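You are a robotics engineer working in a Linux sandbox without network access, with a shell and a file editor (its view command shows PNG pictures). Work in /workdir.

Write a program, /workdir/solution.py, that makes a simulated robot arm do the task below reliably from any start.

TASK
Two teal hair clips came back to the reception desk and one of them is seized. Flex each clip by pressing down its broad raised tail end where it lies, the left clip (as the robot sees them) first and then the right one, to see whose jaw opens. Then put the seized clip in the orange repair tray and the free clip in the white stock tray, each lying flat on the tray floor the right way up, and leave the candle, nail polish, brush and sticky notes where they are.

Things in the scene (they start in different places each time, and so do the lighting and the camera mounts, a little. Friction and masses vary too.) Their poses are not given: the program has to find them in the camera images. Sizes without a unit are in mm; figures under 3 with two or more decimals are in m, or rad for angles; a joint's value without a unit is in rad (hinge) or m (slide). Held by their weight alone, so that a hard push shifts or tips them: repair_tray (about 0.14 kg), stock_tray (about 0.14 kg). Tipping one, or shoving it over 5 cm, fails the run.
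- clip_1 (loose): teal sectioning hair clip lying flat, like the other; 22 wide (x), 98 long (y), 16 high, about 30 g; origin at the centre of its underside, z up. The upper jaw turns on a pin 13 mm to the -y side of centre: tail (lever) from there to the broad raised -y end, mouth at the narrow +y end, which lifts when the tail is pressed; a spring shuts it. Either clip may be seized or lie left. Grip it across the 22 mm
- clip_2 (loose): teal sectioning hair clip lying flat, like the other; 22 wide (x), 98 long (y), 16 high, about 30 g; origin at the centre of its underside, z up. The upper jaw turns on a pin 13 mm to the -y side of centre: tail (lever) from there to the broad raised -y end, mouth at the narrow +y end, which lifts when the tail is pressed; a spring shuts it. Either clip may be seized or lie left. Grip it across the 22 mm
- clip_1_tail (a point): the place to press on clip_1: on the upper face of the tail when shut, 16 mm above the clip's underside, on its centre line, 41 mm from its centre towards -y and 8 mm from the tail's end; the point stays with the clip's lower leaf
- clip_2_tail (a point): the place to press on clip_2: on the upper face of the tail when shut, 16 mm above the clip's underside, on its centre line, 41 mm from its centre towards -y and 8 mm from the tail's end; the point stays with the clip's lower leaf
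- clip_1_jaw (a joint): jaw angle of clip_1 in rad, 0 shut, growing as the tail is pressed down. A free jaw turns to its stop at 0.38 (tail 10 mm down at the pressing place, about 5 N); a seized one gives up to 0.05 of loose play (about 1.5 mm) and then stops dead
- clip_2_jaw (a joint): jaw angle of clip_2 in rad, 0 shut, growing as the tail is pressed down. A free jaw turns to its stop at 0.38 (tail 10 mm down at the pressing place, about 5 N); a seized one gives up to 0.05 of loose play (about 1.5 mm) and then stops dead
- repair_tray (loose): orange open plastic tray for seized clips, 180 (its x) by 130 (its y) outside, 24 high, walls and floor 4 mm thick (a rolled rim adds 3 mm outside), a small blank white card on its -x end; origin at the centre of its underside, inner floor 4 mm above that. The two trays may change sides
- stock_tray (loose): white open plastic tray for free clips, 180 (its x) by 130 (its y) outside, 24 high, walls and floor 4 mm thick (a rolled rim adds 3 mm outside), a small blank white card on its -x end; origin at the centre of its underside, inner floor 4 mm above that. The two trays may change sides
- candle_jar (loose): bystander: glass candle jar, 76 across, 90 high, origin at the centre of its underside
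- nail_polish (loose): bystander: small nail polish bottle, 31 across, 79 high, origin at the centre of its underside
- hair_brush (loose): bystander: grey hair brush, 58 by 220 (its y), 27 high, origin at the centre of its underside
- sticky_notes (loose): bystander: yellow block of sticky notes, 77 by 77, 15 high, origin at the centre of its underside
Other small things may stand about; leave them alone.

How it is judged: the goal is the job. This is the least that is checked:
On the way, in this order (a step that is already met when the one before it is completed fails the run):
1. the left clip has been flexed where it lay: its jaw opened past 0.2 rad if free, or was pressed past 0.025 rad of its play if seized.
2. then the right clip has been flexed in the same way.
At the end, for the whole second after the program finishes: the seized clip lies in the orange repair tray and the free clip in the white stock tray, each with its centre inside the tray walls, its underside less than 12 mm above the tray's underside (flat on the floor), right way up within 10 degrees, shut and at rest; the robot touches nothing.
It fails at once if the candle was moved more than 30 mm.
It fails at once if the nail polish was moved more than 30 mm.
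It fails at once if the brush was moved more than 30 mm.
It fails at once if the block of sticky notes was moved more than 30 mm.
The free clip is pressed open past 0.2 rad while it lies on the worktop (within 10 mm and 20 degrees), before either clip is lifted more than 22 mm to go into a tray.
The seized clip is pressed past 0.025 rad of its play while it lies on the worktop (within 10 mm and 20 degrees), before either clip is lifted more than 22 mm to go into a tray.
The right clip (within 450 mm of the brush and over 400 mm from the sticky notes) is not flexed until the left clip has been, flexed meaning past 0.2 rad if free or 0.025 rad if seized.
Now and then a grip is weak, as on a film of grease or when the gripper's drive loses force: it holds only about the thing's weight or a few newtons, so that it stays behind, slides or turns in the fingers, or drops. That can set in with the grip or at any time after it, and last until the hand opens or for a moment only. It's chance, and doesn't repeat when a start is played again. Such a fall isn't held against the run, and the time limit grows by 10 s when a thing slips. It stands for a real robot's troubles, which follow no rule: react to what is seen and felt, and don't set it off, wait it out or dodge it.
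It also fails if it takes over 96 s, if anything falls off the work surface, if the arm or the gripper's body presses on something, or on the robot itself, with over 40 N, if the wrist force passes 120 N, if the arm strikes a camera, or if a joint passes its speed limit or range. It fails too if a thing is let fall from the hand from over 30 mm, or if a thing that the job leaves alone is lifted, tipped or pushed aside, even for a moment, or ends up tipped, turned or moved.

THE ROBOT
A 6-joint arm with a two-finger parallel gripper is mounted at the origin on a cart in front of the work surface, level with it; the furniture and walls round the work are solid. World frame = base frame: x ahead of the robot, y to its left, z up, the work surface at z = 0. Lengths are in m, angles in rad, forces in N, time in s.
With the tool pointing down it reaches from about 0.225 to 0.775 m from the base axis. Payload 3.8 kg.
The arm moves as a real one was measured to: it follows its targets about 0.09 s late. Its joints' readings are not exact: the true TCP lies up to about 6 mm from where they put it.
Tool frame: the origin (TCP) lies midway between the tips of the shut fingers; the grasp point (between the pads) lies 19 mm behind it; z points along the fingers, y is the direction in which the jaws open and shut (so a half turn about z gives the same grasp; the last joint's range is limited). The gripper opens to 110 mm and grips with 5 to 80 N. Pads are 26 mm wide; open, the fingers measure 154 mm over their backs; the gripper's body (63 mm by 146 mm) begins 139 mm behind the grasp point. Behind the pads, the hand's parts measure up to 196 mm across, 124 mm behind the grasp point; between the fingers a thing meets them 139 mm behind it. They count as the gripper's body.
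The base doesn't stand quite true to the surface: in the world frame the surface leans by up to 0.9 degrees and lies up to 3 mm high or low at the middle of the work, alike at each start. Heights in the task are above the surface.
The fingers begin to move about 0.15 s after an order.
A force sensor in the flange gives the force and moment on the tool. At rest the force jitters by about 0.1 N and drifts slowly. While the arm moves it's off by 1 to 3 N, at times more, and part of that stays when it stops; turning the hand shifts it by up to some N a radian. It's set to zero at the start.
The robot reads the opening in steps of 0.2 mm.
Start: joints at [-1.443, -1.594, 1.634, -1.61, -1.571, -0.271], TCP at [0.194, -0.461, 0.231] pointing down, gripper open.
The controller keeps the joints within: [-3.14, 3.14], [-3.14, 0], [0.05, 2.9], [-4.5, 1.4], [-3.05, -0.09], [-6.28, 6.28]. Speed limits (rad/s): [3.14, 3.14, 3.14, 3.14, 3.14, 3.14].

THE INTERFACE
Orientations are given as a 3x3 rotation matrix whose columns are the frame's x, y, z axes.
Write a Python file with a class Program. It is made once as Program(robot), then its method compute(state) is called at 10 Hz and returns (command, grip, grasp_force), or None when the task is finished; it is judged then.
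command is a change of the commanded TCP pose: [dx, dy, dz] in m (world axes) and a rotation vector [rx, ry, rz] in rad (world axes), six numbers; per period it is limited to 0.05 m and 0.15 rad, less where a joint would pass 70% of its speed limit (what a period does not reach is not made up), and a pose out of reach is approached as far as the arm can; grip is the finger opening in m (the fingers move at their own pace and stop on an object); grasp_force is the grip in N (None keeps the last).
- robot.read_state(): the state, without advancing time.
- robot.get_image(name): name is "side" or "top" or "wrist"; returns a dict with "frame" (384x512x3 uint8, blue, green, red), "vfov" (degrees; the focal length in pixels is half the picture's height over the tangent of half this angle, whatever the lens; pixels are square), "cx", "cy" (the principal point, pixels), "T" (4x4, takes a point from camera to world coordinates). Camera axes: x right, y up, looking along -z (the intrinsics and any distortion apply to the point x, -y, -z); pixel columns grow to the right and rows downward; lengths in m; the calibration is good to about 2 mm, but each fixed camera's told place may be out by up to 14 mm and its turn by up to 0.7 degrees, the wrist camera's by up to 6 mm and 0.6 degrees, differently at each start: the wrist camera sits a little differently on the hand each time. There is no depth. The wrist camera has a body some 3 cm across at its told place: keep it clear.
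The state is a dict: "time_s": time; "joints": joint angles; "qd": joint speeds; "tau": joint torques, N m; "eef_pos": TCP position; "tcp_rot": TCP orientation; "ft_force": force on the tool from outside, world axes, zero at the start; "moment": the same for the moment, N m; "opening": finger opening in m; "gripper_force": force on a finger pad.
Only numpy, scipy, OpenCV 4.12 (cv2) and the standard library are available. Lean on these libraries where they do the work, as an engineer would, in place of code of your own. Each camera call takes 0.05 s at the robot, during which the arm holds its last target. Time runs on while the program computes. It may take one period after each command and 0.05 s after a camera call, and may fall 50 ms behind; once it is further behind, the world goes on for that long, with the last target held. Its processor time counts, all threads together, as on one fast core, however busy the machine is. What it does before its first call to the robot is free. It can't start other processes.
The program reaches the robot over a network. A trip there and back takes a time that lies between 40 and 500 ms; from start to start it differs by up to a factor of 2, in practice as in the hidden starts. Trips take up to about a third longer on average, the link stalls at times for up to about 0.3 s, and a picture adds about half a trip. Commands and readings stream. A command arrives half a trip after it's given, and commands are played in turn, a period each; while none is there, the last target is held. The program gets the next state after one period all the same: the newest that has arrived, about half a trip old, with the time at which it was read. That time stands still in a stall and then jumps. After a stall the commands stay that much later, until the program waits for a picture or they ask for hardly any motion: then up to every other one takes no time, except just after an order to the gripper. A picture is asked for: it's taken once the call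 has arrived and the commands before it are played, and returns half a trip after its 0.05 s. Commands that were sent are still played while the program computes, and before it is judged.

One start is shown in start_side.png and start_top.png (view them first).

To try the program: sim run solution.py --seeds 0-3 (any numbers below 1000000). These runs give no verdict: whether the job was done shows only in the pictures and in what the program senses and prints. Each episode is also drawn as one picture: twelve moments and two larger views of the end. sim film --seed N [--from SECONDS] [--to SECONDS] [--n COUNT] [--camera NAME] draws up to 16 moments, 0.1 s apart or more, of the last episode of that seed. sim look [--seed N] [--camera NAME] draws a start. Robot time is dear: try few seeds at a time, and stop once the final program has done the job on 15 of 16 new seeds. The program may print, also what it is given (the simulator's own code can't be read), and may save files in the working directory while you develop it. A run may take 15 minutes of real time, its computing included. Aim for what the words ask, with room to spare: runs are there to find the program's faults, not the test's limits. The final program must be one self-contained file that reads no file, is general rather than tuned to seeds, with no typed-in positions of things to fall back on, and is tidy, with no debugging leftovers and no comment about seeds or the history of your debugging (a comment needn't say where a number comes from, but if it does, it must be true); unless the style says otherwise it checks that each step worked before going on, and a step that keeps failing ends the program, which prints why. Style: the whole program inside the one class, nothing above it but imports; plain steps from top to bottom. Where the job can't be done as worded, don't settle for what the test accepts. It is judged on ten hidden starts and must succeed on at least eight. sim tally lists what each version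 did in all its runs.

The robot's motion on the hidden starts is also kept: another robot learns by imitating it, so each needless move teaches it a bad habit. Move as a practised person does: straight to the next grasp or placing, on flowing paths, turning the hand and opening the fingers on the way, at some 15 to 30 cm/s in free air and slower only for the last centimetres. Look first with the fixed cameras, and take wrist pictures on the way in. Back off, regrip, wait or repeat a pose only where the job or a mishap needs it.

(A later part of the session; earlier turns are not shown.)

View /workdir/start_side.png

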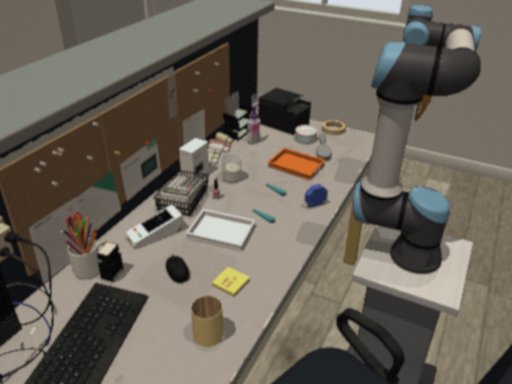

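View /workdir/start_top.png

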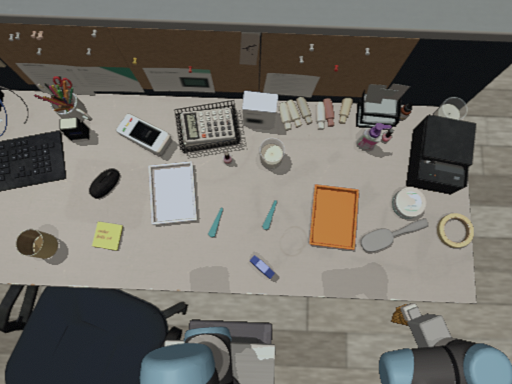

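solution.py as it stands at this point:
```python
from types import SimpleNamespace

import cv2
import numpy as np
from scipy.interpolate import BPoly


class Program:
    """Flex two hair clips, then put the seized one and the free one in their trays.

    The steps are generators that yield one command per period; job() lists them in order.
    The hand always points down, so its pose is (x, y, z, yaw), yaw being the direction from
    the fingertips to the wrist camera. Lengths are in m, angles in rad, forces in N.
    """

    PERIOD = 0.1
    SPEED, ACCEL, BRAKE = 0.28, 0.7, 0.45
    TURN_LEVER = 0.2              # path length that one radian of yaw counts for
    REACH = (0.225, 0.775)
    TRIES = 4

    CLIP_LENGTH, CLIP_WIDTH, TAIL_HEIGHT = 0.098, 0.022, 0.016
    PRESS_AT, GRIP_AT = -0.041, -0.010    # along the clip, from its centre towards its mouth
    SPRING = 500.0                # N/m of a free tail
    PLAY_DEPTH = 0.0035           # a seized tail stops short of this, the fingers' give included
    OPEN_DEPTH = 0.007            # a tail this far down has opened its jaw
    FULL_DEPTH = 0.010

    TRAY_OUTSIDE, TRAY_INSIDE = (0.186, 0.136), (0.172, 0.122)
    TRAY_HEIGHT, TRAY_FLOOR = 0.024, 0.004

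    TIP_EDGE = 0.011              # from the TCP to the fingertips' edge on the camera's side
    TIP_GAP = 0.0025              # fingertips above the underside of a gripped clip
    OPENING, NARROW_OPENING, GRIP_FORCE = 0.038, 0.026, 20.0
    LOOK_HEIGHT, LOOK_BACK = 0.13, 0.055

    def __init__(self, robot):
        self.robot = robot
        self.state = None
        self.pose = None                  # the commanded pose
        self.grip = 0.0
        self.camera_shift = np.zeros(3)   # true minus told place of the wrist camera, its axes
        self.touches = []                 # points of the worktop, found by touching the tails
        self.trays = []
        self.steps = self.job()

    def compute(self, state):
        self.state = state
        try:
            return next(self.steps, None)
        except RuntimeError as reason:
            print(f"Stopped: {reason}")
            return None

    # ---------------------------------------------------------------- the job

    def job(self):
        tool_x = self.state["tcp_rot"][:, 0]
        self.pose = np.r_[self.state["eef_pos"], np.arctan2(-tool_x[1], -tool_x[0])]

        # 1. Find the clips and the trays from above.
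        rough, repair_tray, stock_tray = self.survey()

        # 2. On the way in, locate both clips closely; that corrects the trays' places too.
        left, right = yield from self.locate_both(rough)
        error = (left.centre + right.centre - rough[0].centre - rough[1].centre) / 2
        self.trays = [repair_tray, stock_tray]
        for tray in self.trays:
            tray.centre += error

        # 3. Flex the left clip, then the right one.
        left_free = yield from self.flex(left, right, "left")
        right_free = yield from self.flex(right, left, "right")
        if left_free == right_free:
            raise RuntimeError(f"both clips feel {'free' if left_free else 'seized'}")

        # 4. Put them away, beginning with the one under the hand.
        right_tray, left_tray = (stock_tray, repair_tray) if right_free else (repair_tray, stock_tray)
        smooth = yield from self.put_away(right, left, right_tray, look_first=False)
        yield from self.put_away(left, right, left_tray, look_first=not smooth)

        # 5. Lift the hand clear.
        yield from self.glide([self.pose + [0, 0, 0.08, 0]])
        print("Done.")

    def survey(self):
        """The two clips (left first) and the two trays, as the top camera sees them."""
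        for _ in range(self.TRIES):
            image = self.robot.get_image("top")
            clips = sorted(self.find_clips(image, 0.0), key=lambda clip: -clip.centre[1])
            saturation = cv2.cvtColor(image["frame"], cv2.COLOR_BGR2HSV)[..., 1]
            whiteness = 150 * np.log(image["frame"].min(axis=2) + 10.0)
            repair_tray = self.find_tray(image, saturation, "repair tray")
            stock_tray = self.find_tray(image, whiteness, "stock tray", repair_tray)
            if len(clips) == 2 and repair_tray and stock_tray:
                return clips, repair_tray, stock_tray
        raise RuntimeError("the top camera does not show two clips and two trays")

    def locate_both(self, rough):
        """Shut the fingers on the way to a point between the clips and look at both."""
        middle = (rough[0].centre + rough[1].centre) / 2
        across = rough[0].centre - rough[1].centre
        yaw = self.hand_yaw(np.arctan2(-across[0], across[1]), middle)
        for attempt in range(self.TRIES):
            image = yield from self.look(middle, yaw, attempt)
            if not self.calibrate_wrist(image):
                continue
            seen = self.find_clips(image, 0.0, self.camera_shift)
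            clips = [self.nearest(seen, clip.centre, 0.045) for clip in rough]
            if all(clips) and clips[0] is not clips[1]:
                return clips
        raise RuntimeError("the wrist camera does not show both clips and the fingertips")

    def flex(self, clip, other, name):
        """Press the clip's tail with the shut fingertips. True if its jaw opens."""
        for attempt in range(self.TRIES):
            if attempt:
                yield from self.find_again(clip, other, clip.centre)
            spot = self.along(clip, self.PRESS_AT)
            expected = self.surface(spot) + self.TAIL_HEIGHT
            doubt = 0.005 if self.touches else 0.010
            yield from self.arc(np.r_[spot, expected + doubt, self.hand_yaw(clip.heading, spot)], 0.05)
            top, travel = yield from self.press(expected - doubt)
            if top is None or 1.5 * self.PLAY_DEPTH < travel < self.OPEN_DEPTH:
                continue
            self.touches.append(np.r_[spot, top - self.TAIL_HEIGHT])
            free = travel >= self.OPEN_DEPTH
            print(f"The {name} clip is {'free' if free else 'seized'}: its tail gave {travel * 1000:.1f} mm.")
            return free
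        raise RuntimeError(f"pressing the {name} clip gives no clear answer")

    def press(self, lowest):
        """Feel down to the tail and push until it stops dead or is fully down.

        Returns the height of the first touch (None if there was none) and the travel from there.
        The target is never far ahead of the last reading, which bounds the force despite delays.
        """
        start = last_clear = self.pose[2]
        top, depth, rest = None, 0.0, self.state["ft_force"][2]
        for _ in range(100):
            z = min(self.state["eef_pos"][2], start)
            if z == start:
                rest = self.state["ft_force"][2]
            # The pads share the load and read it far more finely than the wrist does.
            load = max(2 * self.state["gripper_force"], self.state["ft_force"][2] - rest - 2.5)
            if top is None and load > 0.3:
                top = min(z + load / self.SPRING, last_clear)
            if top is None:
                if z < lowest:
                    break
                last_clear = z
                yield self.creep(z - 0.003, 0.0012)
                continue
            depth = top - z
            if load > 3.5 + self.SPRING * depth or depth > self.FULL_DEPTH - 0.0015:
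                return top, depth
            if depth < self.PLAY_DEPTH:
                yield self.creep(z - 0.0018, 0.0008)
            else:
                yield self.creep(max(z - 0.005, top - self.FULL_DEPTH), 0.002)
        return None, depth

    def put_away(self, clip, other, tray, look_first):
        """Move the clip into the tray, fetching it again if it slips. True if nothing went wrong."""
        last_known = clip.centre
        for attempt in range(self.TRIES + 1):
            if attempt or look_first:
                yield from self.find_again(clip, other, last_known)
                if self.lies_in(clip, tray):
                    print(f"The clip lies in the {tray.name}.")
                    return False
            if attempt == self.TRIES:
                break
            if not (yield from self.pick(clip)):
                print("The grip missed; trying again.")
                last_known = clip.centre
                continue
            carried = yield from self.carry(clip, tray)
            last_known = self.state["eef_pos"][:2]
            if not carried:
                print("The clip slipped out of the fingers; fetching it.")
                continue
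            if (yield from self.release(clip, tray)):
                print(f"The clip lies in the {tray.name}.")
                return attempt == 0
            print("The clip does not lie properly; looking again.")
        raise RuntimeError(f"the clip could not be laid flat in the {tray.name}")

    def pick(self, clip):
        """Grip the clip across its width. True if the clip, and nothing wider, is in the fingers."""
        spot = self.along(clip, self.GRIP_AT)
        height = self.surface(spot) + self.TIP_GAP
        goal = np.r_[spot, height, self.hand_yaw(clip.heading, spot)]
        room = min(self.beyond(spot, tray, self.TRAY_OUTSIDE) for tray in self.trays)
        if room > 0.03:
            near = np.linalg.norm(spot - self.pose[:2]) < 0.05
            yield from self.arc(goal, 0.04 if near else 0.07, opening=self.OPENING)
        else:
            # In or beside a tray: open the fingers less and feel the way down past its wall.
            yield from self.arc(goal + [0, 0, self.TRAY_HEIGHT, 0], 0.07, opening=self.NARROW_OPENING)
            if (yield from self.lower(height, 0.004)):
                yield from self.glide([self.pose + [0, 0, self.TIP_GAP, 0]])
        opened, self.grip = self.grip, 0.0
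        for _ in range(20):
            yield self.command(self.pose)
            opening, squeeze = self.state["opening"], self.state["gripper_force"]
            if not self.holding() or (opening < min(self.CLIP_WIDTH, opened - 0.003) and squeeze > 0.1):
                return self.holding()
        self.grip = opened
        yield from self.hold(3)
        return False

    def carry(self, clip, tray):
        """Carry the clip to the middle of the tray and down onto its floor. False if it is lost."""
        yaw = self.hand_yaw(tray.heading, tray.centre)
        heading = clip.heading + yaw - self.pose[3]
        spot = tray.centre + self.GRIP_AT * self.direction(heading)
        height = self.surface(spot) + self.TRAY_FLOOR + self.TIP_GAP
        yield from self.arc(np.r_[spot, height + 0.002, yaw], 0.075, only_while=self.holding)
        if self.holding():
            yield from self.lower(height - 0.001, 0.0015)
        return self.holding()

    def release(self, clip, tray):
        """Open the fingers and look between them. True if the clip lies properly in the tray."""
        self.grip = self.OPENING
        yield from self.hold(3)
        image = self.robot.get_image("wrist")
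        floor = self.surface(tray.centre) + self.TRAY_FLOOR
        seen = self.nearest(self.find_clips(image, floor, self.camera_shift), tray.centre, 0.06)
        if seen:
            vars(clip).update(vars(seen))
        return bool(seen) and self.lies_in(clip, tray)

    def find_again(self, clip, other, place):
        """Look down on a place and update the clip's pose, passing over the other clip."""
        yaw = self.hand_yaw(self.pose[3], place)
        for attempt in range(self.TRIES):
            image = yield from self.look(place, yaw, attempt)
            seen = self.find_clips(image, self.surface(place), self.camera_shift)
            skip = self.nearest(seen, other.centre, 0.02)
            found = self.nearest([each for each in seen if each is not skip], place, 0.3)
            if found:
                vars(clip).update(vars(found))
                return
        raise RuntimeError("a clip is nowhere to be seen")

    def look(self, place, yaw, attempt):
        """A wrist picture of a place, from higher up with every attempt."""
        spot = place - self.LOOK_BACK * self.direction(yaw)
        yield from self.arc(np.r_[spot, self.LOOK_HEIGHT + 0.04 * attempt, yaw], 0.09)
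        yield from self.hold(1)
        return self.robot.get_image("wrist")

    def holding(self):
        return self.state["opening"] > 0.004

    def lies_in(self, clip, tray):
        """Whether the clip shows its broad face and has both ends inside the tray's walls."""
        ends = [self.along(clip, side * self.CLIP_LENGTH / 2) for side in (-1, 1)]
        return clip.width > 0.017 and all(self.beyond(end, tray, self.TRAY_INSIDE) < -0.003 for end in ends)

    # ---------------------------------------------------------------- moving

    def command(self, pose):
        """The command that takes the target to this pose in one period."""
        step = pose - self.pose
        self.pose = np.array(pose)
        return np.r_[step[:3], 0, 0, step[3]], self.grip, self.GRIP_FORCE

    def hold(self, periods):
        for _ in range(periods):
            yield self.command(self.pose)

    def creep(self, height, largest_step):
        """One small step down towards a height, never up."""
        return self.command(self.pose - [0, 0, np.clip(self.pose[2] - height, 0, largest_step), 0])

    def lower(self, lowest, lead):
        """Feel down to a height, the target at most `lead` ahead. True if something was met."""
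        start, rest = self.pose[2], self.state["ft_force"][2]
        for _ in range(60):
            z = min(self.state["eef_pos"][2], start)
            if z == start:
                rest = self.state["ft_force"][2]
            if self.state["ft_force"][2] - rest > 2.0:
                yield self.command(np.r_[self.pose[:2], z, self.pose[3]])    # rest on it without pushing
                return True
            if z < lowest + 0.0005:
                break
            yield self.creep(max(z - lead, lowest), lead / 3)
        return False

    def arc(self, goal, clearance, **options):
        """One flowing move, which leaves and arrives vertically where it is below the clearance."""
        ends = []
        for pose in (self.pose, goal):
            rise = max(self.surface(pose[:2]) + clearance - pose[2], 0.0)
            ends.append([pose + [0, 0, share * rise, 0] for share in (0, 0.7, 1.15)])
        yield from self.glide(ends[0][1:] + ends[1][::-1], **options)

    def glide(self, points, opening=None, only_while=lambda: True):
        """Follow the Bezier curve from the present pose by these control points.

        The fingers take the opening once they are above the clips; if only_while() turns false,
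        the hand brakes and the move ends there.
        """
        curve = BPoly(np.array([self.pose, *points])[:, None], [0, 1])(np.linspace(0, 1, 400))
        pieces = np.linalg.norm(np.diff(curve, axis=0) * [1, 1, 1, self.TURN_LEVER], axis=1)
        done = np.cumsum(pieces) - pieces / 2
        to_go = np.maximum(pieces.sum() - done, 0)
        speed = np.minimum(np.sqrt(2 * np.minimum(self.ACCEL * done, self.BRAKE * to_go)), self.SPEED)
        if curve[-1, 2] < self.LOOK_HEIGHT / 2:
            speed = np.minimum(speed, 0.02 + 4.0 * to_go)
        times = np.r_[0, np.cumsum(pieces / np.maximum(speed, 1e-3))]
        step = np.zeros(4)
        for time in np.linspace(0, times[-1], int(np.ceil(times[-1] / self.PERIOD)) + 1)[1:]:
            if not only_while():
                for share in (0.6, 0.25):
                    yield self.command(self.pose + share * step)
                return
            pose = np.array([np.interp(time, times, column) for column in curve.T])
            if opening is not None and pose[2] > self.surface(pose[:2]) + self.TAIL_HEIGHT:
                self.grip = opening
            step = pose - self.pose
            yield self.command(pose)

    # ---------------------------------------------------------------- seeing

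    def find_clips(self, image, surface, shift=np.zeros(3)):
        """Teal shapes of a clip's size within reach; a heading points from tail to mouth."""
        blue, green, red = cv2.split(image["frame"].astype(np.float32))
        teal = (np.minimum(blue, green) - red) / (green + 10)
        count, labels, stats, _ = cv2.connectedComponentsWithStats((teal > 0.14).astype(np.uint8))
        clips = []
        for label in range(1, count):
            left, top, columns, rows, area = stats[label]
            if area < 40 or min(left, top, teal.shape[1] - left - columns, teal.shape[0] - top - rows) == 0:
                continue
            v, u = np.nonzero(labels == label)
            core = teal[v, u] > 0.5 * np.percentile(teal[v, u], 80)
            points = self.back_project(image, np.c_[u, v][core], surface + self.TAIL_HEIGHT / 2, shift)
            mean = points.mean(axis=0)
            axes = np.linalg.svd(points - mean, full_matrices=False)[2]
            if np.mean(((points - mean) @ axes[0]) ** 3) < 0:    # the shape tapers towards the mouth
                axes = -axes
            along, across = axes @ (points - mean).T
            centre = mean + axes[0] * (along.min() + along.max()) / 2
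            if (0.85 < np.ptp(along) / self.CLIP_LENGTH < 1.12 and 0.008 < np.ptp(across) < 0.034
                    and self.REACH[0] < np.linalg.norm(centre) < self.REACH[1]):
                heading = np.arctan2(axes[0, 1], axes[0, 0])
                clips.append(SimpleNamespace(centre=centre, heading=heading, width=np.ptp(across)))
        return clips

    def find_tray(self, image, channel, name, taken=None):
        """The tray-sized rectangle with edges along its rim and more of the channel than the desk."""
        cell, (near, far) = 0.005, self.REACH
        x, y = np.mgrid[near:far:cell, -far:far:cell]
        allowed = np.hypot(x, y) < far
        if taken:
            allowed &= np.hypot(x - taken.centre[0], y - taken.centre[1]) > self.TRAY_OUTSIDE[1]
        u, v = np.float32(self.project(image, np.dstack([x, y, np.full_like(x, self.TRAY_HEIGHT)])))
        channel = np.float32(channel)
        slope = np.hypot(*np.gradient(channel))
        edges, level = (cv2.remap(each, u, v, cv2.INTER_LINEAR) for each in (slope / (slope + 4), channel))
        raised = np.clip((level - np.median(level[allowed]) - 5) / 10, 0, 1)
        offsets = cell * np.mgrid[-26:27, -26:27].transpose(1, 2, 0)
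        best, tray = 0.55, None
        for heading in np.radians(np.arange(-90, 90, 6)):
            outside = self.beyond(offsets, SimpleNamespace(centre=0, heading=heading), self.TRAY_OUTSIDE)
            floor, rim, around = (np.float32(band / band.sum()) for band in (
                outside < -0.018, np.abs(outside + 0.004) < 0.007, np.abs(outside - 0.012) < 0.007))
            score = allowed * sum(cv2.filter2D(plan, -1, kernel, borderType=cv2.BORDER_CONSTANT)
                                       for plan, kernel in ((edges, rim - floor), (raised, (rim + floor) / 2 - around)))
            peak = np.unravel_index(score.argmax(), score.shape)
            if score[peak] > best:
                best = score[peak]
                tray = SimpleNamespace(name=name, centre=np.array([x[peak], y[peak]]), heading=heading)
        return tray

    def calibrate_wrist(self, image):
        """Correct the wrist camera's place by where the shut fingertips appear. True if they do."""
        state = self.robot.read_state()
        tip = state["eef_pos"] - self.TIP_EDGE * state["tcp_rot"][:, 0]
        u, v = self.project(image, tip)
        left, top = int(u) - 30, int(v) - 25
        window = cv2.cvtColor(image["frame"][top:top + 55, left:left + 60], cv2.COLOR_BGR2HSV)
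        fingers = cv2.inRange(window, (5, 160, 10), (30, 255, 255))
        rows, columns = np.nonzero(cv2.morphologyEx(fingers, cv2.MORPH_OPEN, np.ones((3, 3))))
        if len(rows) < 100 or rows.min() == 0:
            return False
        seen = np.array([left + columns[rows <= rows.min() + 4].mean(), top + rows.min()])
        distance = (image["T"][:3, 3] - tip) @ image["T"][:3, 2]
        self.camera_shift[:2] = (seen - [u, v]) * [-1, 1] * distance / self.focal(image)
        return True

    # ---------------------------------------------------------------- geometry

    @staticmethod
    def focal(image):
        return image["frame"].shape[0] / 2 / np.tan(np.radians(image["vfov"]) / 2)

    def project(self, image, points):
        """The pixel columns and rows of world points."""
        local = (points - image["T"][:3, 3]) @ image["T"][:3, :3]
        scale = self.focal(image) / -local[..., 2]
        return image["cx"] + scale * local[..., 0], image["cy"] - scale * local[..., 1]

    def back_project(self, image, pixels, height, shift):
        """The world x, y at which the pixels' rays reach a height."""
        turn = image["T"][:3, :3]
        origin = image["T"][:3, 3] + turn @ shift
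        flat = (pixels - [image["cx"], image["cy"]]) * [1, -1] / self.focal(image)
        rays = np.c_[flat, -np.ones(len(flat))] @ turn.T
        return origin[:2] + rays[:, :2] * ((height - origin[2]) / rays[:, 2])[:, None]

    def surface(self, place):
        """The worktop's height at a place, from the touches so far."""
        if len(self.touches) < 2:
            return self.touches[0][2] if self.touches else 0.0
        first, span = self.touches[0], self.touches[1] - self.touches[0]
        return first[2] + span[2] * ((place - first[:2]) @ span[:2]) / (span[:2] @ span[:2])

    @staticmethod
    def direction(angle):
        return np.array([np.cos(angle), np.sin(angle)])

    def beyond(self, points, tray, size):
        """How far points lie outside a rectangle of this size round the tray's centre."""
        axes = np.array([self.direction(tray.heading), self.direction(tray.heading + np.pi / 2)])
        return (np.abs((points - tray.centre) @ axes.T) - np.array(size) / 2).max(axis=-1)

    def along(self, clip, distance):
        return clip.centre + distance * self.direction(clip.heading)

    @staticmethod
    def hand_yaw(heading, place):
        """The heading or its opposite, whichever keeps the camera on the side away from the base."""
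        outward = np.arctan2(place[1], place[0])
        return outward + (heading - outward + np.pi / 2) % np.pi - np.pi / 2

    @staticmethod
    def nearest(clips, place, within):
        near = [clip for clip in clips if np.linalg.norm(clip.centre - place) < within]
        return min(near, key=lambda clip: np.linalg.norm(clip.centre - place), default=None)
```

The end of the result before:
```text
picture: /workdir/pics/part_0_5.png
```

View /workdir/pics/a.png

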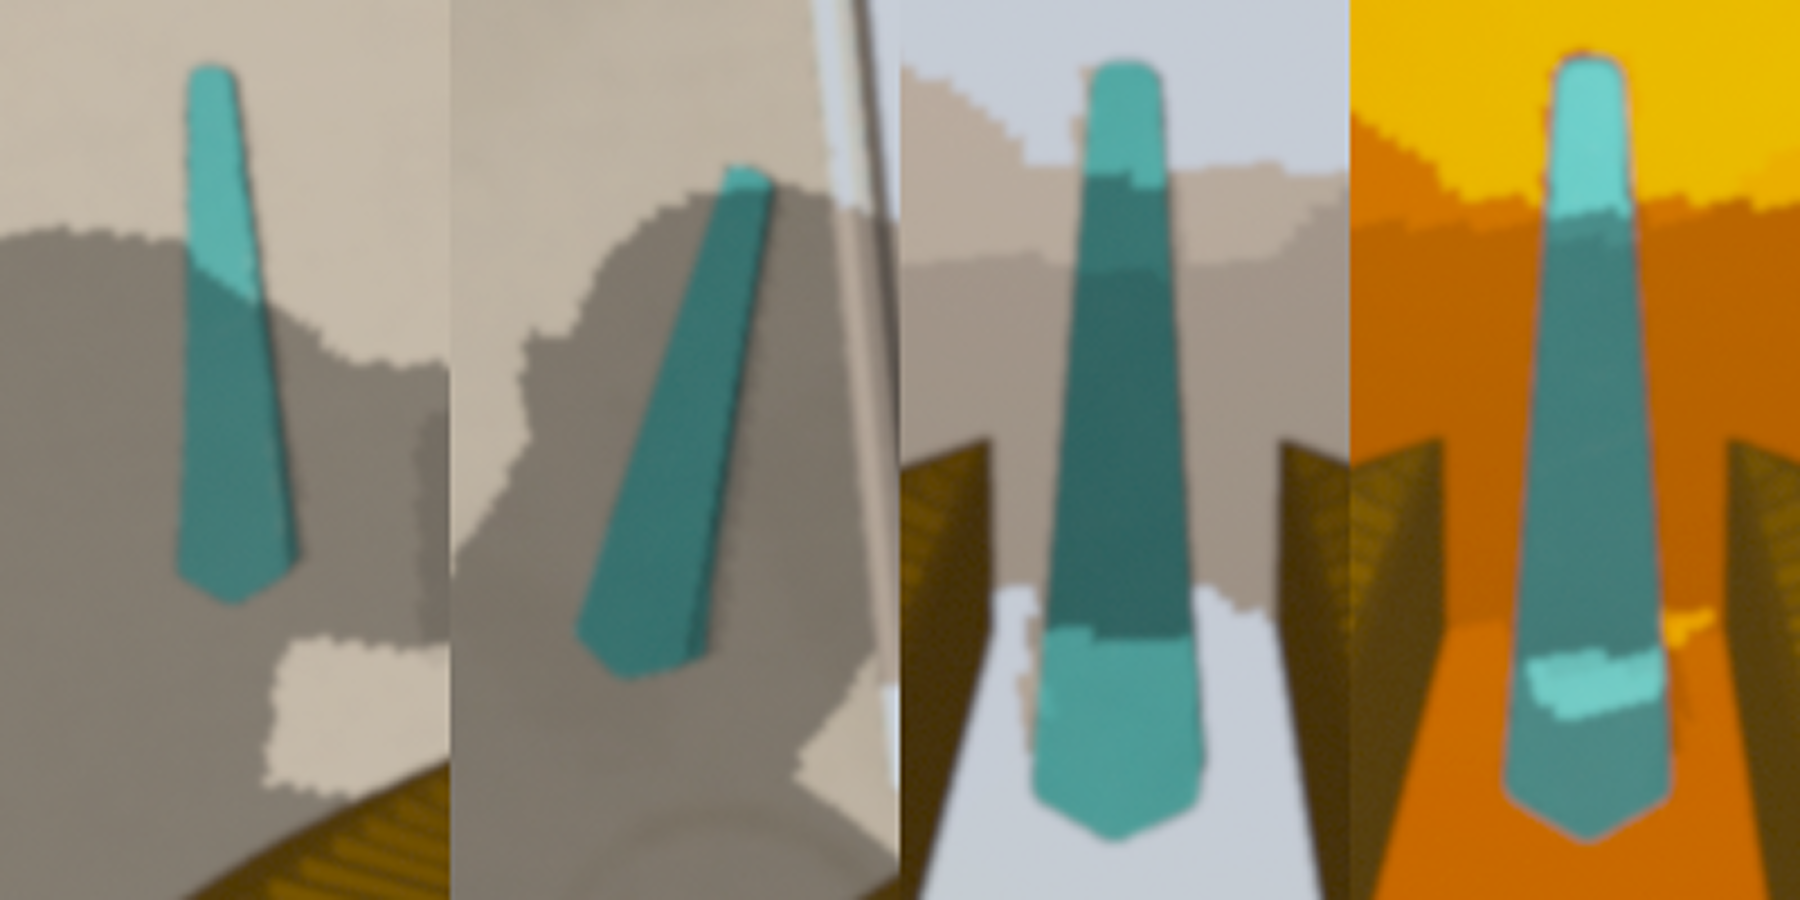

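```bash
cd /workdir; python3 - <<'E'
import pickle,cv2,numpy as np
np.set_printoptions(precision=2,suppress=True)
for f in ['1799224578534','1799224573401','1799224574042','1799224575039']:
  print(f)
  for n,t,im in pickle.load(open(f'd/r_{f}.pkl','rb'))[1][1:]:
    F=im['frame'].astype(np.float32);b,g,r=cv2.split(F)
    m=cv2.erode(((np.minimum(b,g)-r)/(g+10)>.2).astype(np.uint8),np.ones((7,7)))
    k,l=cv2.connectedComponents(m); o=[]
    for i in range(1,k):
        if (l==i).sum()>100:
            P=F[l==i]; o.append('u%d %s R/G %.2f B/G %.2f'%(np.nonzero(l==i)[1].mean(),np.median(P,0),np.median(P[:,2]/P[:,1]),np.median(P[:,0]/P[:,1])))
    print('  %.1f'%t,o)
E
```

```bash
cd /workdir; sim film --seed 5 --from 12.0 --to 13.5 --n 16 --camera wrist
```

```text
1799224578534
  3.3 ['u180 [72. 76. 27.] R/G 0.35 B/G 0.95', 'u318 [129. 136.  49.] R/G 0.36 B/G 0.95']
  14.0 ['u130 [64. 67. 20.] R/G 0.30 B/G 0.96']
  18.7 ['u243 [64. 67. 20.] R/G 0.30 B/G 0.95']
  21.1 ['u248 [79. 83. 29.] R/G 0.35 B/G 0.96']
  25.2 ['u359 [133. 141.  50.] R/G 0.36 B/G 0.95']
  30.4 ['u247 [75. 79. 28.] R/G 0.36 B/G 0.96']
1799224573401
  3.1 ['u155 [94. 92. 29.] R/G 0.32 B/G 1.02', 'u322 [95. 93. 29.] R/G 0.31 B/G 1.02']
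  12.9 ['u370 [96. 94. 30.] R/G 0.31 B/G 1.02', 'u219 [97. 95. 29.] R/G 0.31 B/G 1.02', 'u387 [87. 37. 26.] R/G 0.70 B/G 2.35', 'u425 [122.  55.  40.] R/G 0.73 B/G 2.20']
  18.2 ['u246 [86. 84. 24.] R/G 0.30 B/G 1.02', 'u479 [78. 76. 22.] R/G 0.28 B/G 1.02']
  20.1 ['u79 [96. 94. 29.] R/G 0.31 B/G 1.02', 'u249 [101.  99.  31.] R/G 0.31 B/G 1.02']
  24.6 ['u110 [101.  99.  30.] R/G 0.32 B/G 1.02', 'u64 [90. 37. 25.] R/G 0.68 B/G 2.43']
  29.6 ['u261 [90. 88. 28.] R/G 0.31 B/G 1.02']
1799224574042
  3.2 ['u353 [110. 109.  37.] R/G 0.34 B/G 1.01', 'u142 [62. 61. 22.] R/G 0.34 B/G 1.02']
  14.2 ['u422 [104. 103.  35.] R/G 0.34 B/G 1.01', 'u360 [99. 98. 33.] R/G 0.34 B/G 1.01']
  19.3 ['u244 [39. 39. 13.] R/G 0.32 B/G 1.02', 'u508 [27. 26.  8.] R/G 0.30 B/G 1.00']
  21.1 ['u245 [57. 56. 20.] R/G 0.34 B/G 1.02', 'u61 [115. 114.  39.] R/G 0.35 B/G 1.01']
  25.2 ['u95 [115. 115.  39.] R/G 0.34 B/G 1.01']
  30.3 ['u241 [63. 62. 20.] R/G 0.35 B/G 1.02']
1799224575039
  3.2 ['u341 [62. 68. 26.] R/G 0.37 B/G 0.92', 'u133 [ 98. 107.  41.] R/G 0.38 B/G 0.92']
  14.9 ['u358 [70. 76. 30.] R/G 0.38 B/G 0.92', 'u403 [123. 134.  51.] R/G 0.38 B/G 0.92']
  23.0 ['u241 [75. 80. 28.] R/G 0.38 B/G 0.93', 'u471 [86. 93. 34.] R/G 0.38 B/G 0.92']
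  24.8 ['u89 [120. 131.  50.] R/G 0.38 B/G 0.92', 'u251 [68. 74. 28.] R/G 0.38 B/G 0.93']
  29.8 ['u130 [ 93. 101.  39.] R/G 0.38 B/G 0.92']
  34.6 ['u240 [44. 47. 18.] R/G 0.36 B/G 0.93']
```

```text
picture: /workdir/pics/part_1_5.png
```

View /workdir/pics/part_1_5.png

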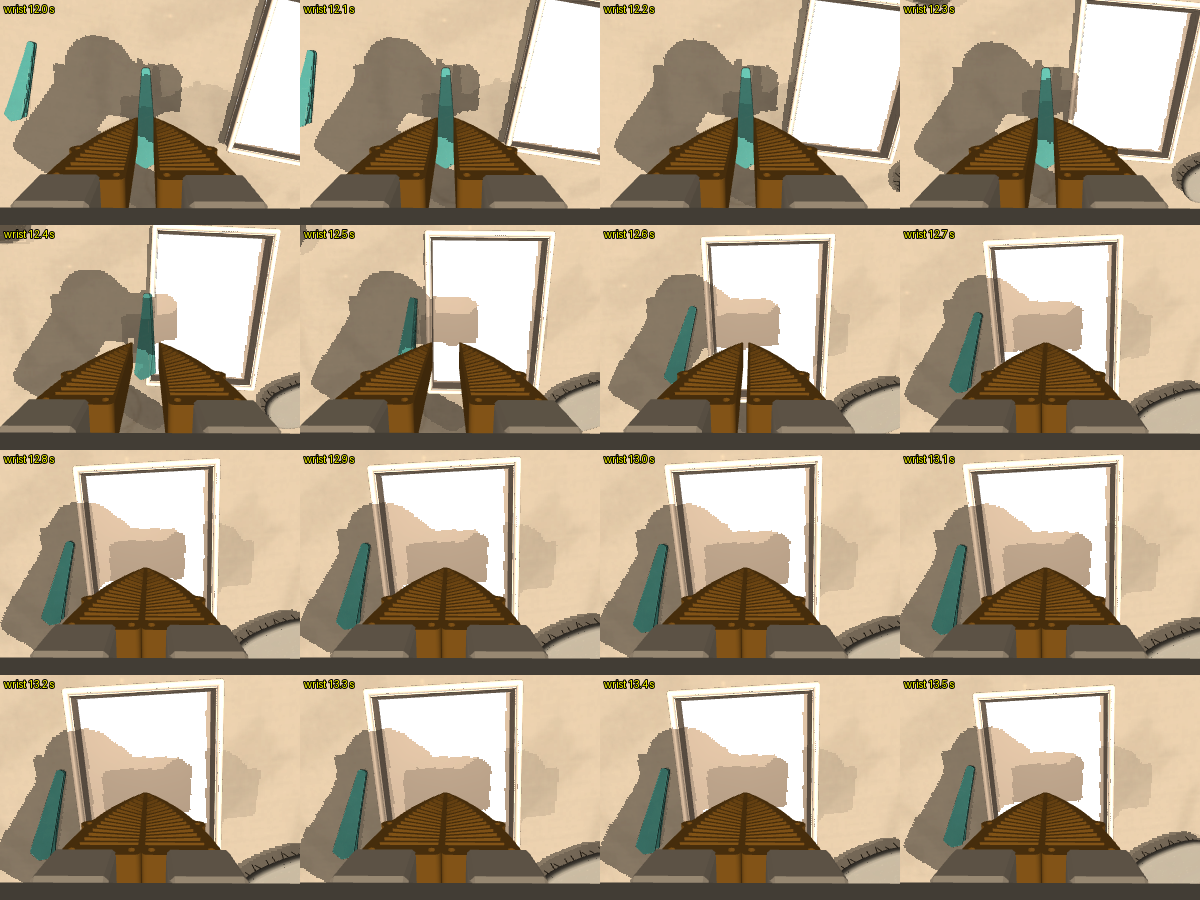

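```bash
cd /workdir; python3 - <<'E'
s=open('solution.py').read()
def rep(a,b):
    global s
    assert s.count(a)==1,a
    s=s.replace(a,b)
rep("""        self.state = state
        try:""","""        self.state = state
        if self.holding() and state["gripper_force"] > 0.1:
            self.last_felt = state["eef_pos"][:2]
        try:""")
rep("        self.trays = []\n","        self.last_felt = None             # where something was last felt between the fingers\n        self.trays = []\n")
rep('last_known = self.state["eef_pos"][:2]','last_known = self.last_felt')
rep('self.state["opening"] > 0.004','self.state["opening"] > 0.002')
rep("""        image = self.robot.get_image("wrist")
        floor""","""        image = self.robot.get_image("wrist")
        for _ in range(20):
            if self.robot.read_state()["opening"] > self.NARROW_OPENING:
                break
            yield from self.hold(1)
        else:
            raise RuntimeError("the fingers do not open")
        floor""")
rep("""        smooth = yield""","""        tints = np.array([left.tint, right.tint])
        smooth = yield""")
rep("""        # 5. Lift the hand clear.
        yield from self.glide([self.pose + [0, 0, 0.08, 0]])
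""","""        # 5. Lift the hand clear. A clip's underside is a deeper teal than its top.
        yield from self.glide([self.pose + [0, 0, 0.08, 0]])
        if np.any([left.tint, right.tint] < 0.88 * tints):
            raise RuntimeError("a clip seems to lie upside down, and this program cannot turn it over")
""")
rep("""                clips.append(SimpleNamespace(centre=centre, heading=heading, width=np.ptp(across)))""",
"""                tint = np.median((red[v, u] / green[v, u])[core])
                clips.append(SimpleNamespace(centre=centre, heading=heading, width=np.ptp(across), tint=tint))""")
rep("""            score = allowed * sum(cv2.filter2D(plan, -1, kernel, borderType=cv2.BORDER_CONSTANT)
                                       for plan, kernel in ((edges, rim - floor), (raised, (rim + floor) / 2 - around)))
""","""            score = cv2.filter2D(edges, -1, rim - floor, borderType=cv2.BORDER_CONSTANT)
            score += cv2.filter2D(raised, -1, (rim + floor) / 2 - around, borderType=cv2.BORDER_CONSTANT)
            score *= allowed
""")
open('solution.py','w').write(s)
E
cat solution.py; python3 - <<'E'
import pickle,glob,numpy as np
from solution import Program
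p=Program(None)
for f in sorted(glob.glob('/workdir/d/r_*')):
    print([[round(float(c.tint),3) for c in p.find_clips(im,.005)] for n,t,im in pickle.load(open(f,'rb'))[1][1:]])
E
```

```text
from types import SimpleNamespace

import cv2
import numpy as np
from scipy.interpolate import BPoly


class Program:
    """Flex two hair clips, then put the seized one and the free one in their trays.

    The steps are generators that yield one command per period; job() lists them in order.
    The hand always points down, so its pose is (x, y, z, yaw), yaw being the direction from
    the fingertips to the wrist camera. Lengths are in m, angles in rad, forces in N.
    """

    PERIOD = 0.1
    SPEED, ACCEL, BRAKE = 0.28, 0.7, 0.45
    TURN_LEVER = 0.2              # path length that one radian of yaw counts for
    REACH = (0.225, 0.775)
    TRIES = 4

    CLIP_LENGTH, CLIP_WIDTH, TAIL_HEIGHT = 0.098, 0.022, 0.016
    PRESS_AT, GRIP_AT = -0.041, -0.010    # along the clip, from its centre towards its mouth
    SPRING = 500.0                # N/m of a free tail
    PLAY_DEPTH = 0.0035           # a seized tail stops short of this, the fingers' give included
    OPEN_DEPTH = 0.007            # a tail this far down has opened its jaw
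    FULL_DEPTH = 0.010

    TRAY_OUTSIDE, TRAY_INSIDE = (0.186, 0.136), (0.172, 0.122)
    TRAY_HEIGHT, TRAY_FLOOR = 0.024, 0.004

    TIP_EDGE = 0.011              # from the TCP to the fingertips' edge on the camera's side
    TIP_GAP = 0.0025              # fingertips above the underside of a gripped clip
    OPENING, NARROW_OPENING, GRIP_FORCE = 0.038, 0.026, 20.0
    LOOK_HEIGHT, LOOK_BACK = 0.13, 0.055

    def __init__(self, robot):
        self.robot = robot
        self.state = None
        self.pose = None                  # the commanded pose
        self.grip = 0.0
        self.camera_shift = np.zeros(3)   # true minus told place of the wrist camera, its axes
        self.touches = []                 # points of the worktop, found by touching the tails
        self.last_felt = None             # where something was last felt between the fingers
        self.trays = []
        self.steps = self.job()

    def compute(self, state):
        self.state = state
        if self.holding() and state["gripper_force"] > 0.1:
            self.last_felt = state["eef_pos"][:2]
        try:
            return next(self.steps, None)
        except RuntimeError as reason:
            print(f"Stopped: {reason}")
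            return None

    # ---------------------------------------------------------------- the job

    def job(self):
        tool_x = self.state["tcp_rot"][:, 0]
        self.pose = np.r_[self.state["eef_pos"], np.arctan2(-tool_x[1], -tool_x[0])]

        # 1. Find the clips and the trays from above.
        rough, repair_tray, stock_tray = self.survey()

        # 2. On the way in, locate both clips closely; that corrects the trays' places too.
        left, right = yield from self.locate_both(rough)
        error = (left.centre + right.centre - rough[0].centre - rough[1].centre) / 2
        self.trays = [repair_tray, stock_tray]
        for tray in self.trays:
            tray.centre += error

        # 3. Flex the left clip, then the right one.
        left_free = yield from self.flex(left, right, "left")
        right_free = yield from self.flex(right, left, "right")
        if left_free == right_free:
            raise RuntimeError(f"both clips feel {'free' if left_free else 'seized'}")

        # 4. Put them away, beginning with the one under the hand.
        right_tray, left_tray = (stock_tray, repair_tray) if right_free else (repair_tray, stock_tray)
        tints = np.array([left.tint, right.tint])
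        smooth = yield from self.put_away(right, left, right_tray, look_first=False)
        yield from self.put_away(left, right, left_tray, look_first=not smooth)

        # 5. Lift the hand clear. A clip's underside is a deeper teal than its top.
        yield from self.glide([self.pose + [0, 0, 0.08, 0]])
        if np.any([left.tint, right.tint] < 0.88 * tints):
            raise RuntimeError("a clip seems to lie upside down, and this program cannot turn it over")
        print("Done.")

    def survey(self):
        """The two clips (left first) and the two trays, as the top camera sees them."""
        for _ in range(self.TRIES):
            image = self.robot.get_image("top")
            clips = sorted(self.find_clips(image, 0.0), key=lambda clip: -clip.centre[1])
            saturation = cv2.cvtColor(image["frame"], cv2.COLOR_BGR2HSV)[..., 1]
            whiteness = 150 * np.log(image["frame"].min(axis=2) + 10.0)
            repair_tray = self.find_tray(image, saturation, "repair tray")
            stock_tray = self.find_tray(image, whiteness, "stock tray", repair_tray)
            if len(clips) == 2 and repair_tray and stock_tray:
                return clips, repair_tray, stock_tray
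        raise RuntimeError("the top camera does not show two clips and two trays")

    def locate_both(self, rough):
        """Shut the fingers on the way to a point between the clips and look at both."""
        middle = (rough[0].centre + rough[1].centre) / 2
        across = rough[0].centre - rough[1].centre
        yaw = self.hand_yaw(np.arctan2(-across[0], across[1]), middle)
        for attempt in range(self.TRIES):
            image = yield from self.look(middle, yaw, attempt)
            if not self.calibrate_wrist(image):
                continue
            seen = self.find_clips(image, 0.0, self.camera_shift)
            clips = [self.nearest(seen, clip.centre, 0.045) for clip in rough]
            if all(clips) and clips[0] is not clips[1]:
                return clips
        raise RuntimeError("the wrist camera does not show both clips and the fingertips")

    def flex(self, clip, other, name):
        """Press the clip's tail with the shut fingertips. True if its jaw opens."""
        for attempt in range(self.TRIES):
            if attempt:
                yield from self.find_again(clip, other, clip.centre)
            spot = self.along(clip, self.PRESS_AT)
            expected = self.surface(spot) + self.TAIL_HEIGHT
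            doubt = 0.005 if self.touches else 0.010
            yield from self.arc(np.r_[spot, expected + doubt, self.hand_yaw(clip.heading, spot)], 0.05)
            top, travel = yield from self.press(expected - doubt)
            if top is None or 1.5 * self.PLAY_DEPTH < travel < self.OPEN_DEPTH:
                continue
            self.touches.append(np.r_[spot, top - self.TAIL_HEIGHT])
            free = travel >= self.OPEN_DEPTH
            print(f"The {name} clip is {'free' if free else 'seized'}: its tail gave {travel * 1000:.1f} mm.")
            return free
        raise RuntimeError(f"pressing the {name} clip gives no clear answer")

    def press(self, lowest):
        """Feel down to the tail and push until it stops dead or is fully down.

        Returns the height of the first touch (None if there was none) and the travel from there.
        The target is never far ahead of the last reading, which bounds the force despite delays.
        """
        start = last_clear = self.pose[2]
        top, depth, rest = None, 0.0, self.state["ft_force"][2]
        for _ in range(100):
            z = min(self.state["eef_pos"][2], start)
            if z == start:
                rest = self.state["ft_force"][2]
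            # The pads share the load and read it far more finely than the wrist does.
            load = max(2 * self.state["gripper_force"], self.state["ft_force"][2] - rest - 2.5)
            if top is None and load > 0.3:
                top = min(z + load / self.SPRING, last_clear)
            if top is None:
                if z < lowest:
                    break
                last_clear = z
                yield self.creep(z - 0.003, 0.0012)
                continue
            depth = top - z
            if load > 3.5 + self.SPRING * depth or depth > self.FULL_DEPTH - 0.0015:
                return top, depth
            if depth < self.PLAY_DEPTH:
                yield self.creep(z - 0.0018, 0.0008)
            else:
                yield self.creep(max(z - 0.005, top - self.FULL_DEPTH), 0.002)
        return None, depth

    def put_away(self, clip, other, tray, look_first):
        """Move the clip into the tray, fetching it again if it slips. True if nothing went wrong."""
        last_known = clip.centre
        for attempt in range(self.TRIES + 1):
            if attempt or look_first:
                yield from self.find_again(clip, other, last_known)
                if self.lies_in(clip, tray):
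                    print(f"The clip lies in the {tray.name}.")
                    return False
            if attempt == self.TRIES:
                break
            if not (yield from self.pick(clip)):
                print("The grip missed; trying again.")
                last_known = clip.centre
                continue
            carried = yield from self.carry(clip, tray)
            last_known = self.last_felt
            if not carried:
                print("The clip slipped out of the fingers; fetching it.")
                continue
            if (yield from self.release(clip, tray)):
                print(f"The clip lies in the {tray.name}.")
                return attempt == 0
            print("The clip does not lie properly; looking again.")
        raise RuntimeError(f"the clip could not be laid flat in the {tray.name}")

    def pick(self, clip):
        """Grip the clip across its width. True if the clip, and nothing wider, is in the fingers."""
        spot = self.along(clip, self.GRIP_AT)
        height = self.surface(spot) + self.TIP_GAP
        goal = np.r_[spot, height, self.hand_yaw(clip.heading, spot)]
        room = min(self.beyond(spot, tray, self.TRAY_OUTSIDE) for tray in self.trays)
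        if room > 0.03:
            near = np.linalg.norm(spot - self.pose[:2]) < 0.05
            yield from self.arc(goal, 0.04 if near else 0.07, opening=self.OPENING)
        else:
            # In or beside a tray: open the fingers less and feel the way down past its wall.
            yield from self.arc(goal + [0, 0, self.TRAY_HEIGHT, 0], 0.07, opening=self.NARROW_OPENING)
            if (yield from self.lower(height, 0.004)):
                yield from self.glide([self.pose + [0, 0, self.TIP_GAP, 0]])
        opened, self.grip = self.grip, 0.0
        for _ in range(20):
            yield self.command(self.pose)
            opening, squeeze = self.state["opening"], self.state["gripper_force"]
            if not self.holding() or (opening < min(self.CLIP_WIDTH, opened - 0.003) and squeeze > 0.1):
                return self.holding()
        self.grip = opened
        yield from self.hold(3)
        return False

    def carry(self, clip, tray):
        """Carry the clip to the middle of the tray and down onto its floor. False if it is lost."""
        yaw = self.hand_yaw(tray.heading, tray.centre)
        heading = clip.heading + yaw - self.pose[3]
        spot = tray.centre + self.GRIP_AT * self.direction(heading)
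        height = self.surface(spot) + self.TRAY_FLOOR + self.TIP_GAP
        yield from self.arc(np.r_[spot, height + 0.002, yaw], 0.075, only_while=self.holding)
        if self.holding():
            yield from self.lower(height - 0.001, 0.0015)
        return self.holding()

    def release(self, clip, tray):
        """Open the fingers and look between them. True if the clip lies properly in the tray."""
        self.grip = self.OPENING
        yield from self.hold(3)
        image = self.robot.get_image("wrist")
        for _ in range(20):
            if self.robot.read_state()["opening"] > self.NARROW_OPENING:
                break
            yield from self.hold(1)
        else:
            raise RuntimeError("the fingers do not open")
        floor = self.surface(tray.centre) + self.TRAY_FLOOR
        seen = self.nearest(self.find_clips(image, floor, self.camera_shift), tray.centre, 0.06)
        if seen:
            vars(clip).update(vars(seen))
        return bool(seen) and self.lies_in(clip, tray)

    def find_again(self, clip, other, place):
        """Look down on a place and update the clip's pose, passing over the other clip."""
        yaw = self.hand_yaw(self.pose[3], place)
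        for attempt in range(self.TRIES):
            image = yield from self.look(place, yaw, attempt)
            seen = self.find_clips(image, self.surface(place), self.camera_shift)
            skip = self.nearest(seen, other.centre, 0.02)
            found = self.nearest([each for each in seen if each is not skip], place, 0.3)
            if found:
                vars(clip).update(vars(found))
                return
        raise RuntimeError("a clip is nowhere to be seen")

    def look(self, place, yaw, attempt):
        """A wrist picture of a place, from higher up with every attempt."""
        spot = place - self.LOOK_BACK * self.direction(yaw)
        yield from self.arc(np.r_[spot, self.LOOK_HEIGHT + 0.04 * attempt, yaw], 0.09)
        yield from self.hold(1)
        return self.robot.get_image("wrist")

    def holding(self):
        return self.state["opening"] > 0.002

    def lies_in(self, clip, tray):
        """Whether the clip shows its broad face and has both ends inside the tray's walls."""
        ends = [self.along(clip, side * self.CLIP_LENGTH / 2) for side in (-1, 1)]
        return clip.width > 0.017 and all(self.beyond(end, tray, self.TRAY_INSIDE) < -0.003 for end in ends)

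    # ---------------------------------------------------------------- moving

    def command(self, pose):
        """The command that takes the target to this pose in one period."""
        step = pose - self.pose
        self.pose = np.array(pose)
        return np.r_[step[:3], 0, 0, step[3]], self.grip, self.GRIP_FORCE

    def hold(self, periods):
        for _ in range(periods):
            yield self.command(self.pose)

    def creep(self, height, largest_step):
        """One small step down towards a height, never up."""
        return self.command(self.pose - [0, 0, np.clip(self.pose[2] - height, 0, largest_step), 0])

    def lower(self, lowest, lead):
        """Feel down to a height, the target at most `lead` ahead. True if something was met."""
        start, rest = self.pose[2], self.state["ft_force"][2]
        for _ in range(60):
            z = min(self.state["eef_pos"][2], start)
            if z == start:
                rest = self.state["ft_force"][2]
            if self.state["ft_force"][2] - rest > 2.0:
                yield self.command(np.r_[self.pose[:2], z, self.pose[3]])    # rest on it without pushing
                return True
            if z < lowest + 0.0005:
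                break
            yield self.creep(max(z - lead, lowest), lead / 3)
        return False

    def arc(self, goal, clearance, **options):
        """One flowing move, which leaves and arrives vertically where it is below the clearance."""
        ends = []
        for pose in (self.pose, goal):
            rise = max(self.surface(pose[:2]) + clearance - pose[2], 0.0)
            ends.append([pose + [0, 0, share * rise, 0] for share in (0, 0.7, 1.15)])
        yield from self.glide(ends[0][1:] + ends[1][::-1], **options)

    def glide(self, points, opening=None, only_while=lambda: True):
        """Follow the Bezier curve from the present pose by these control points.

        The fingers take the opening once they are above the clips; if only_while() turns false,
        the hand brakes and the move ends there.
        """
        curve = BPoly(np.array([self.pose, *points])[:, None], [0, 1])(np.linspace(0, 1, 400))
        pieces = np.linalg.norm(np.diff(curve, axis=0) * [1, 1, 1, self.TURN_LEVER], axis=1)
        done = np.cumsum(pieces) - pieces / 2
        to_go = np.maximum(pieces.sum() - done, 0)
        speed = np.minimum(np.sqrt(2 * np.minimum(self.ACCEL * done, self.BRAKE * to_go)), self.SPEED)
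        if curve[-1, 2] < self.LOOK_HEIGHT / 2:
            speed = np.minimum(speed, 0.02 + 4.0 * to_go)
        times = np.r_[0, np.cumsum(pieces / np.maximum(speed, 1e-3))]
        step = np.zeros(4)
        for time in np.linspace(0, times[-1], int(np.ceil(times[-1] / self.PERIOD)) + 1)[1:]:
            if not only_while():
                for share in (0.6, 0.25):
                    yield self.command(self.pose + share * step)
                return
            pose = np.array([np.interp(time, times, column) for column in curve.T])
            if opening is not None and pose[2] > self.surface(pose[:2]) + self.TAIL_HEIGHT:
                self.grip = opening
            step = pose - self.pose
            yield self.command(pose)

    # ---------------------------------------------------------------- seeing

    def find_clips(self, image, surface, shift=np.zeros(3)):
        """Teal shapes of a clip's size within reach; a heading points from tail to mouth."""
        blue, green, red = cv2.split(image["frame"].astype(np.float32))
        teal = (np.minimum(blue, green) - red) / (green + 10)
        count, labels, stats, _ = cv2.connectedComponentsWithStats((teal > 0.14).astype(np.uint8))
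        clips = []
        for label in range(1, count):
            left, top, columns, rows, area = stats[label]
            if area < 40 or min(left, top, teal.shape[1] - left - columns, teal.shape[0] - top - rows) == 0:
                continue
            v, u = np.nonzero(labels == label)
            core = teal[v, u] > 0.5 * np.percentile(teal[v, u], 80)
            points = self.back_project(image, np.c_[u, v][core], surface + self.TAIL_HEIGHT / 2, shift)
            mean = points.mean(axis=0)
            axes = np.linalg.svd(points - mean, full_matrices=False)[2]
            if np.mean(((points - mean) @ axes[0]) ** 3) < 0:    # the shape tapers towards the mouth
                axes = -axes
            along, across = axes @ (points - mean).T
            centre = mean + axes[0] * (along.min() + along.max()) / 2
            if (0.85 < np.ptp(along) / self.CLIP_LENGTH < 1.12 and 0.008 < np.ptp(across) < 0.034
                    and self.REACH[0] < np.linalg.norm(centre) < self.REACH[1]):
                heading = np.arctan2(axes[0, 1], axes[0, 0])
                tint = np.median((red[v, u] / green[v, u])[core])
                clips.append(SimpleNamespace(centre=centre, heading=heading, width=np.ptp(across), tint=tint))
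        return clips

    def find_tray(self, image, channel, name, taken=None):
        """The tray-sized rectangle with edges along its rim and more of the channel than the desk."""
        cell, (near, far) = 0.005, self.REACH
        x, y = np.mgrid[near:far:cell, -far:far:cell]
        allowed = np.hypot(x, y) < far
        if taken:
            allowed &= np.hypot(x - taken.centre[0], y - taken.centre[1]) > self.TRAY_OUTSIDE[1]
        u, v = np.float32(self.project(image, np.dstack([x, y, np.full_like(x, self.TRAY_HEIGHT)])))
        channel = np.float32(channel)
        slope = np.hypot(*np.gradient(channel))
        edges, level = (cv2.remap(each, u, v, cv2.INTER_LINEAR) for each in (slope / (slope + 4), channel))
        raised = np.clip((level - np.median(level[allowed]) - 5) / 10, 0, 1)
        offsets = cell * np.mgrid[-26:27, -26:27].transpose(1, 2, 0)
        best, tray = 0.55, None
        for heading in np.radians(np.arange(-90, 90, 6)):
            outside = self.beyond(offsets, SimpleNamespace(centre=0, heading=heading), self.TRAY_OUTSIDE)
            floor, rim, around = (np.float32(band / band.sum()) for band in (
                outside < -0.018, np.abs(outside + 0.004) < 0.007, np.abs(outside - 0.012) < 0.007))
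            score = cv2.filter2D(edges, -1, rim - floor, borderType=cv2.BORDER_CONSTANT)
            score += cv2.filter2D(raised, -1, (rim + floor) / 2 - around, borderType=cv2.BORDER_CONSTANT)
            score *= allowed
            peak = np.unravel_index(score.argmax(), score.shape)
            if score[peak] > best:
                best = score[peak]
                tray = SimpleNamespace(name=name, centre=np.array([x[peak], y[peak]]), heading=heading)
        return tray

    def calibrate_wrist(self, image):
        """Correct the wrist camera's place by where the shut fingertips appear. True if they do."""
        state = self.robot.read_state()
        tip = state["eef_pos"] - self.TIP_EDGE * state["tcp_rot"][:, 0]
        u, v = self.project(image, tip)
        left, top = int(u) - 30, int(v) - 25
        window = cv2.cvtColor(image["frame"][top:top + 55, left:left + 60], cv2.COLOR_BGR2HSV)
        fingers = cv2.inRange(window, (5, 160, 10), (30, 255, 255))
        rows, columns = np.nonzero(cv2.morphologyEx(fingers, cv2.MORPH_OPEN, np.ones((3, 3))))
        if len(rows) < 100 or rows.min() == 0:
            return False
        seen = np.array([left + columns[rows <= rows.min() + 4].mean(), top + rows.min()])
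        distance = (image["T"][:3, 3] - tip) @ image["T"][:3, 2]
        self.camera_shift[:2] = (seen - [u, v]) * [-1, 1] * distance / self.focal(image)
        return True

    # ---------------------------------------------------------------- geometry

    @staticmethod
    def focal(image):
        return image["frame"].shape[0] / 2 / np.tan(np.radians(image["vfov"]) / 2)

    def project(self, image, points):
        """The pixel columns and rows of world points."""
        local = (points - image["T"][:3, 3]) @ image["T"][:3, :3]
        scale = self.focal(image) / -local[..., 2]
        return image["cx"] + scale * local[..., 0], image["cy"] - scale * local[..., 1]

    def back_project(self, image, pixels, height, shift):
        """The world x, y at which the pixels' rays reach a height."""
        turn = image["T"][:3, :3]
        origin = image["T"][:3, 3] + turn @ shift
        flat = (pixels - [image["cx"], image["cy"]]) * [1, -1] / self.focal(image)
        rays = np.c_[flat, -np.ones(len(flat))] @ turn.T
        return origin[:2] + rays[:, :2] * ((height - origin[2]) / rays[:, 2])[:, None]

    def surface(self, place):
        """The worktop's height at a place, from the touches so far."""
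        if len(self.touches) < 2:
            return self.touches[0][2] if self.touches else 0.0
        first, span = self.touches[0], self.touches[1] - self.touches[0]
        return first[2] + span[2] * ((place - first[:2]) @ span[:2]) / (span[:2] @ span[:2])

    @staticmethod
    def direction(angle):
        return np.array([np.cos(angle), np.sin(angle)])

    def beyond(self, points, tray, size):
        """How far points lie outside a rectangle of this size round the tray's centre."""
        axes = np.array([self.direction(tray.heading), self.direction(tray.heading + np.pi / 2)])
        return (np.abs((points - tray.centre) @ axes.T) - np.array(size) / 2).max(axis=-1)

    def along(self, clip, distance):
        return clip.centre + distance * self.direction(clip.heading)

    @staticmethod
    def hand_yaw(heading, place):
        """The heading or its opposite, whichever keeps the camera on the side away from the base."""
        outward = np.arctan2(place[1], place[0])
        return outward + (heading - outward + np.pi / 2) % np.pi - np.pi / 2

    @staticmethod
    def nearest(clips, place, within):
        near = [clip for clip in clips if np.linalg.norm(clip.centre - place) < within]
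        return min(near, key=lambda clip: np.linalg.norm(clip.centre - place), default=None)
[[0.362, 0.362], [0.377], [0.359]]
[[0.344, 0.347], [0.354], [0.329]]
[[0.391, 0.358], [0.459], [0.413]]
[[0.319, 0.315], [0.316, 0.316], [0.304], [0.32], [0.319], [0.318]]
[[0.343, 0.344], [0.337, 0.34], [0.333], [0.345, 0.348], [0.348], [0.35]]
[[0.373, 0.38], [0.378, 0.385], [0.387, 0.38], [0.383, 0.377], [0.376], [0.37]]
[[0.355, 0.361], [0.309], [0.308], [0.361], [0.362], [0.364]]
```

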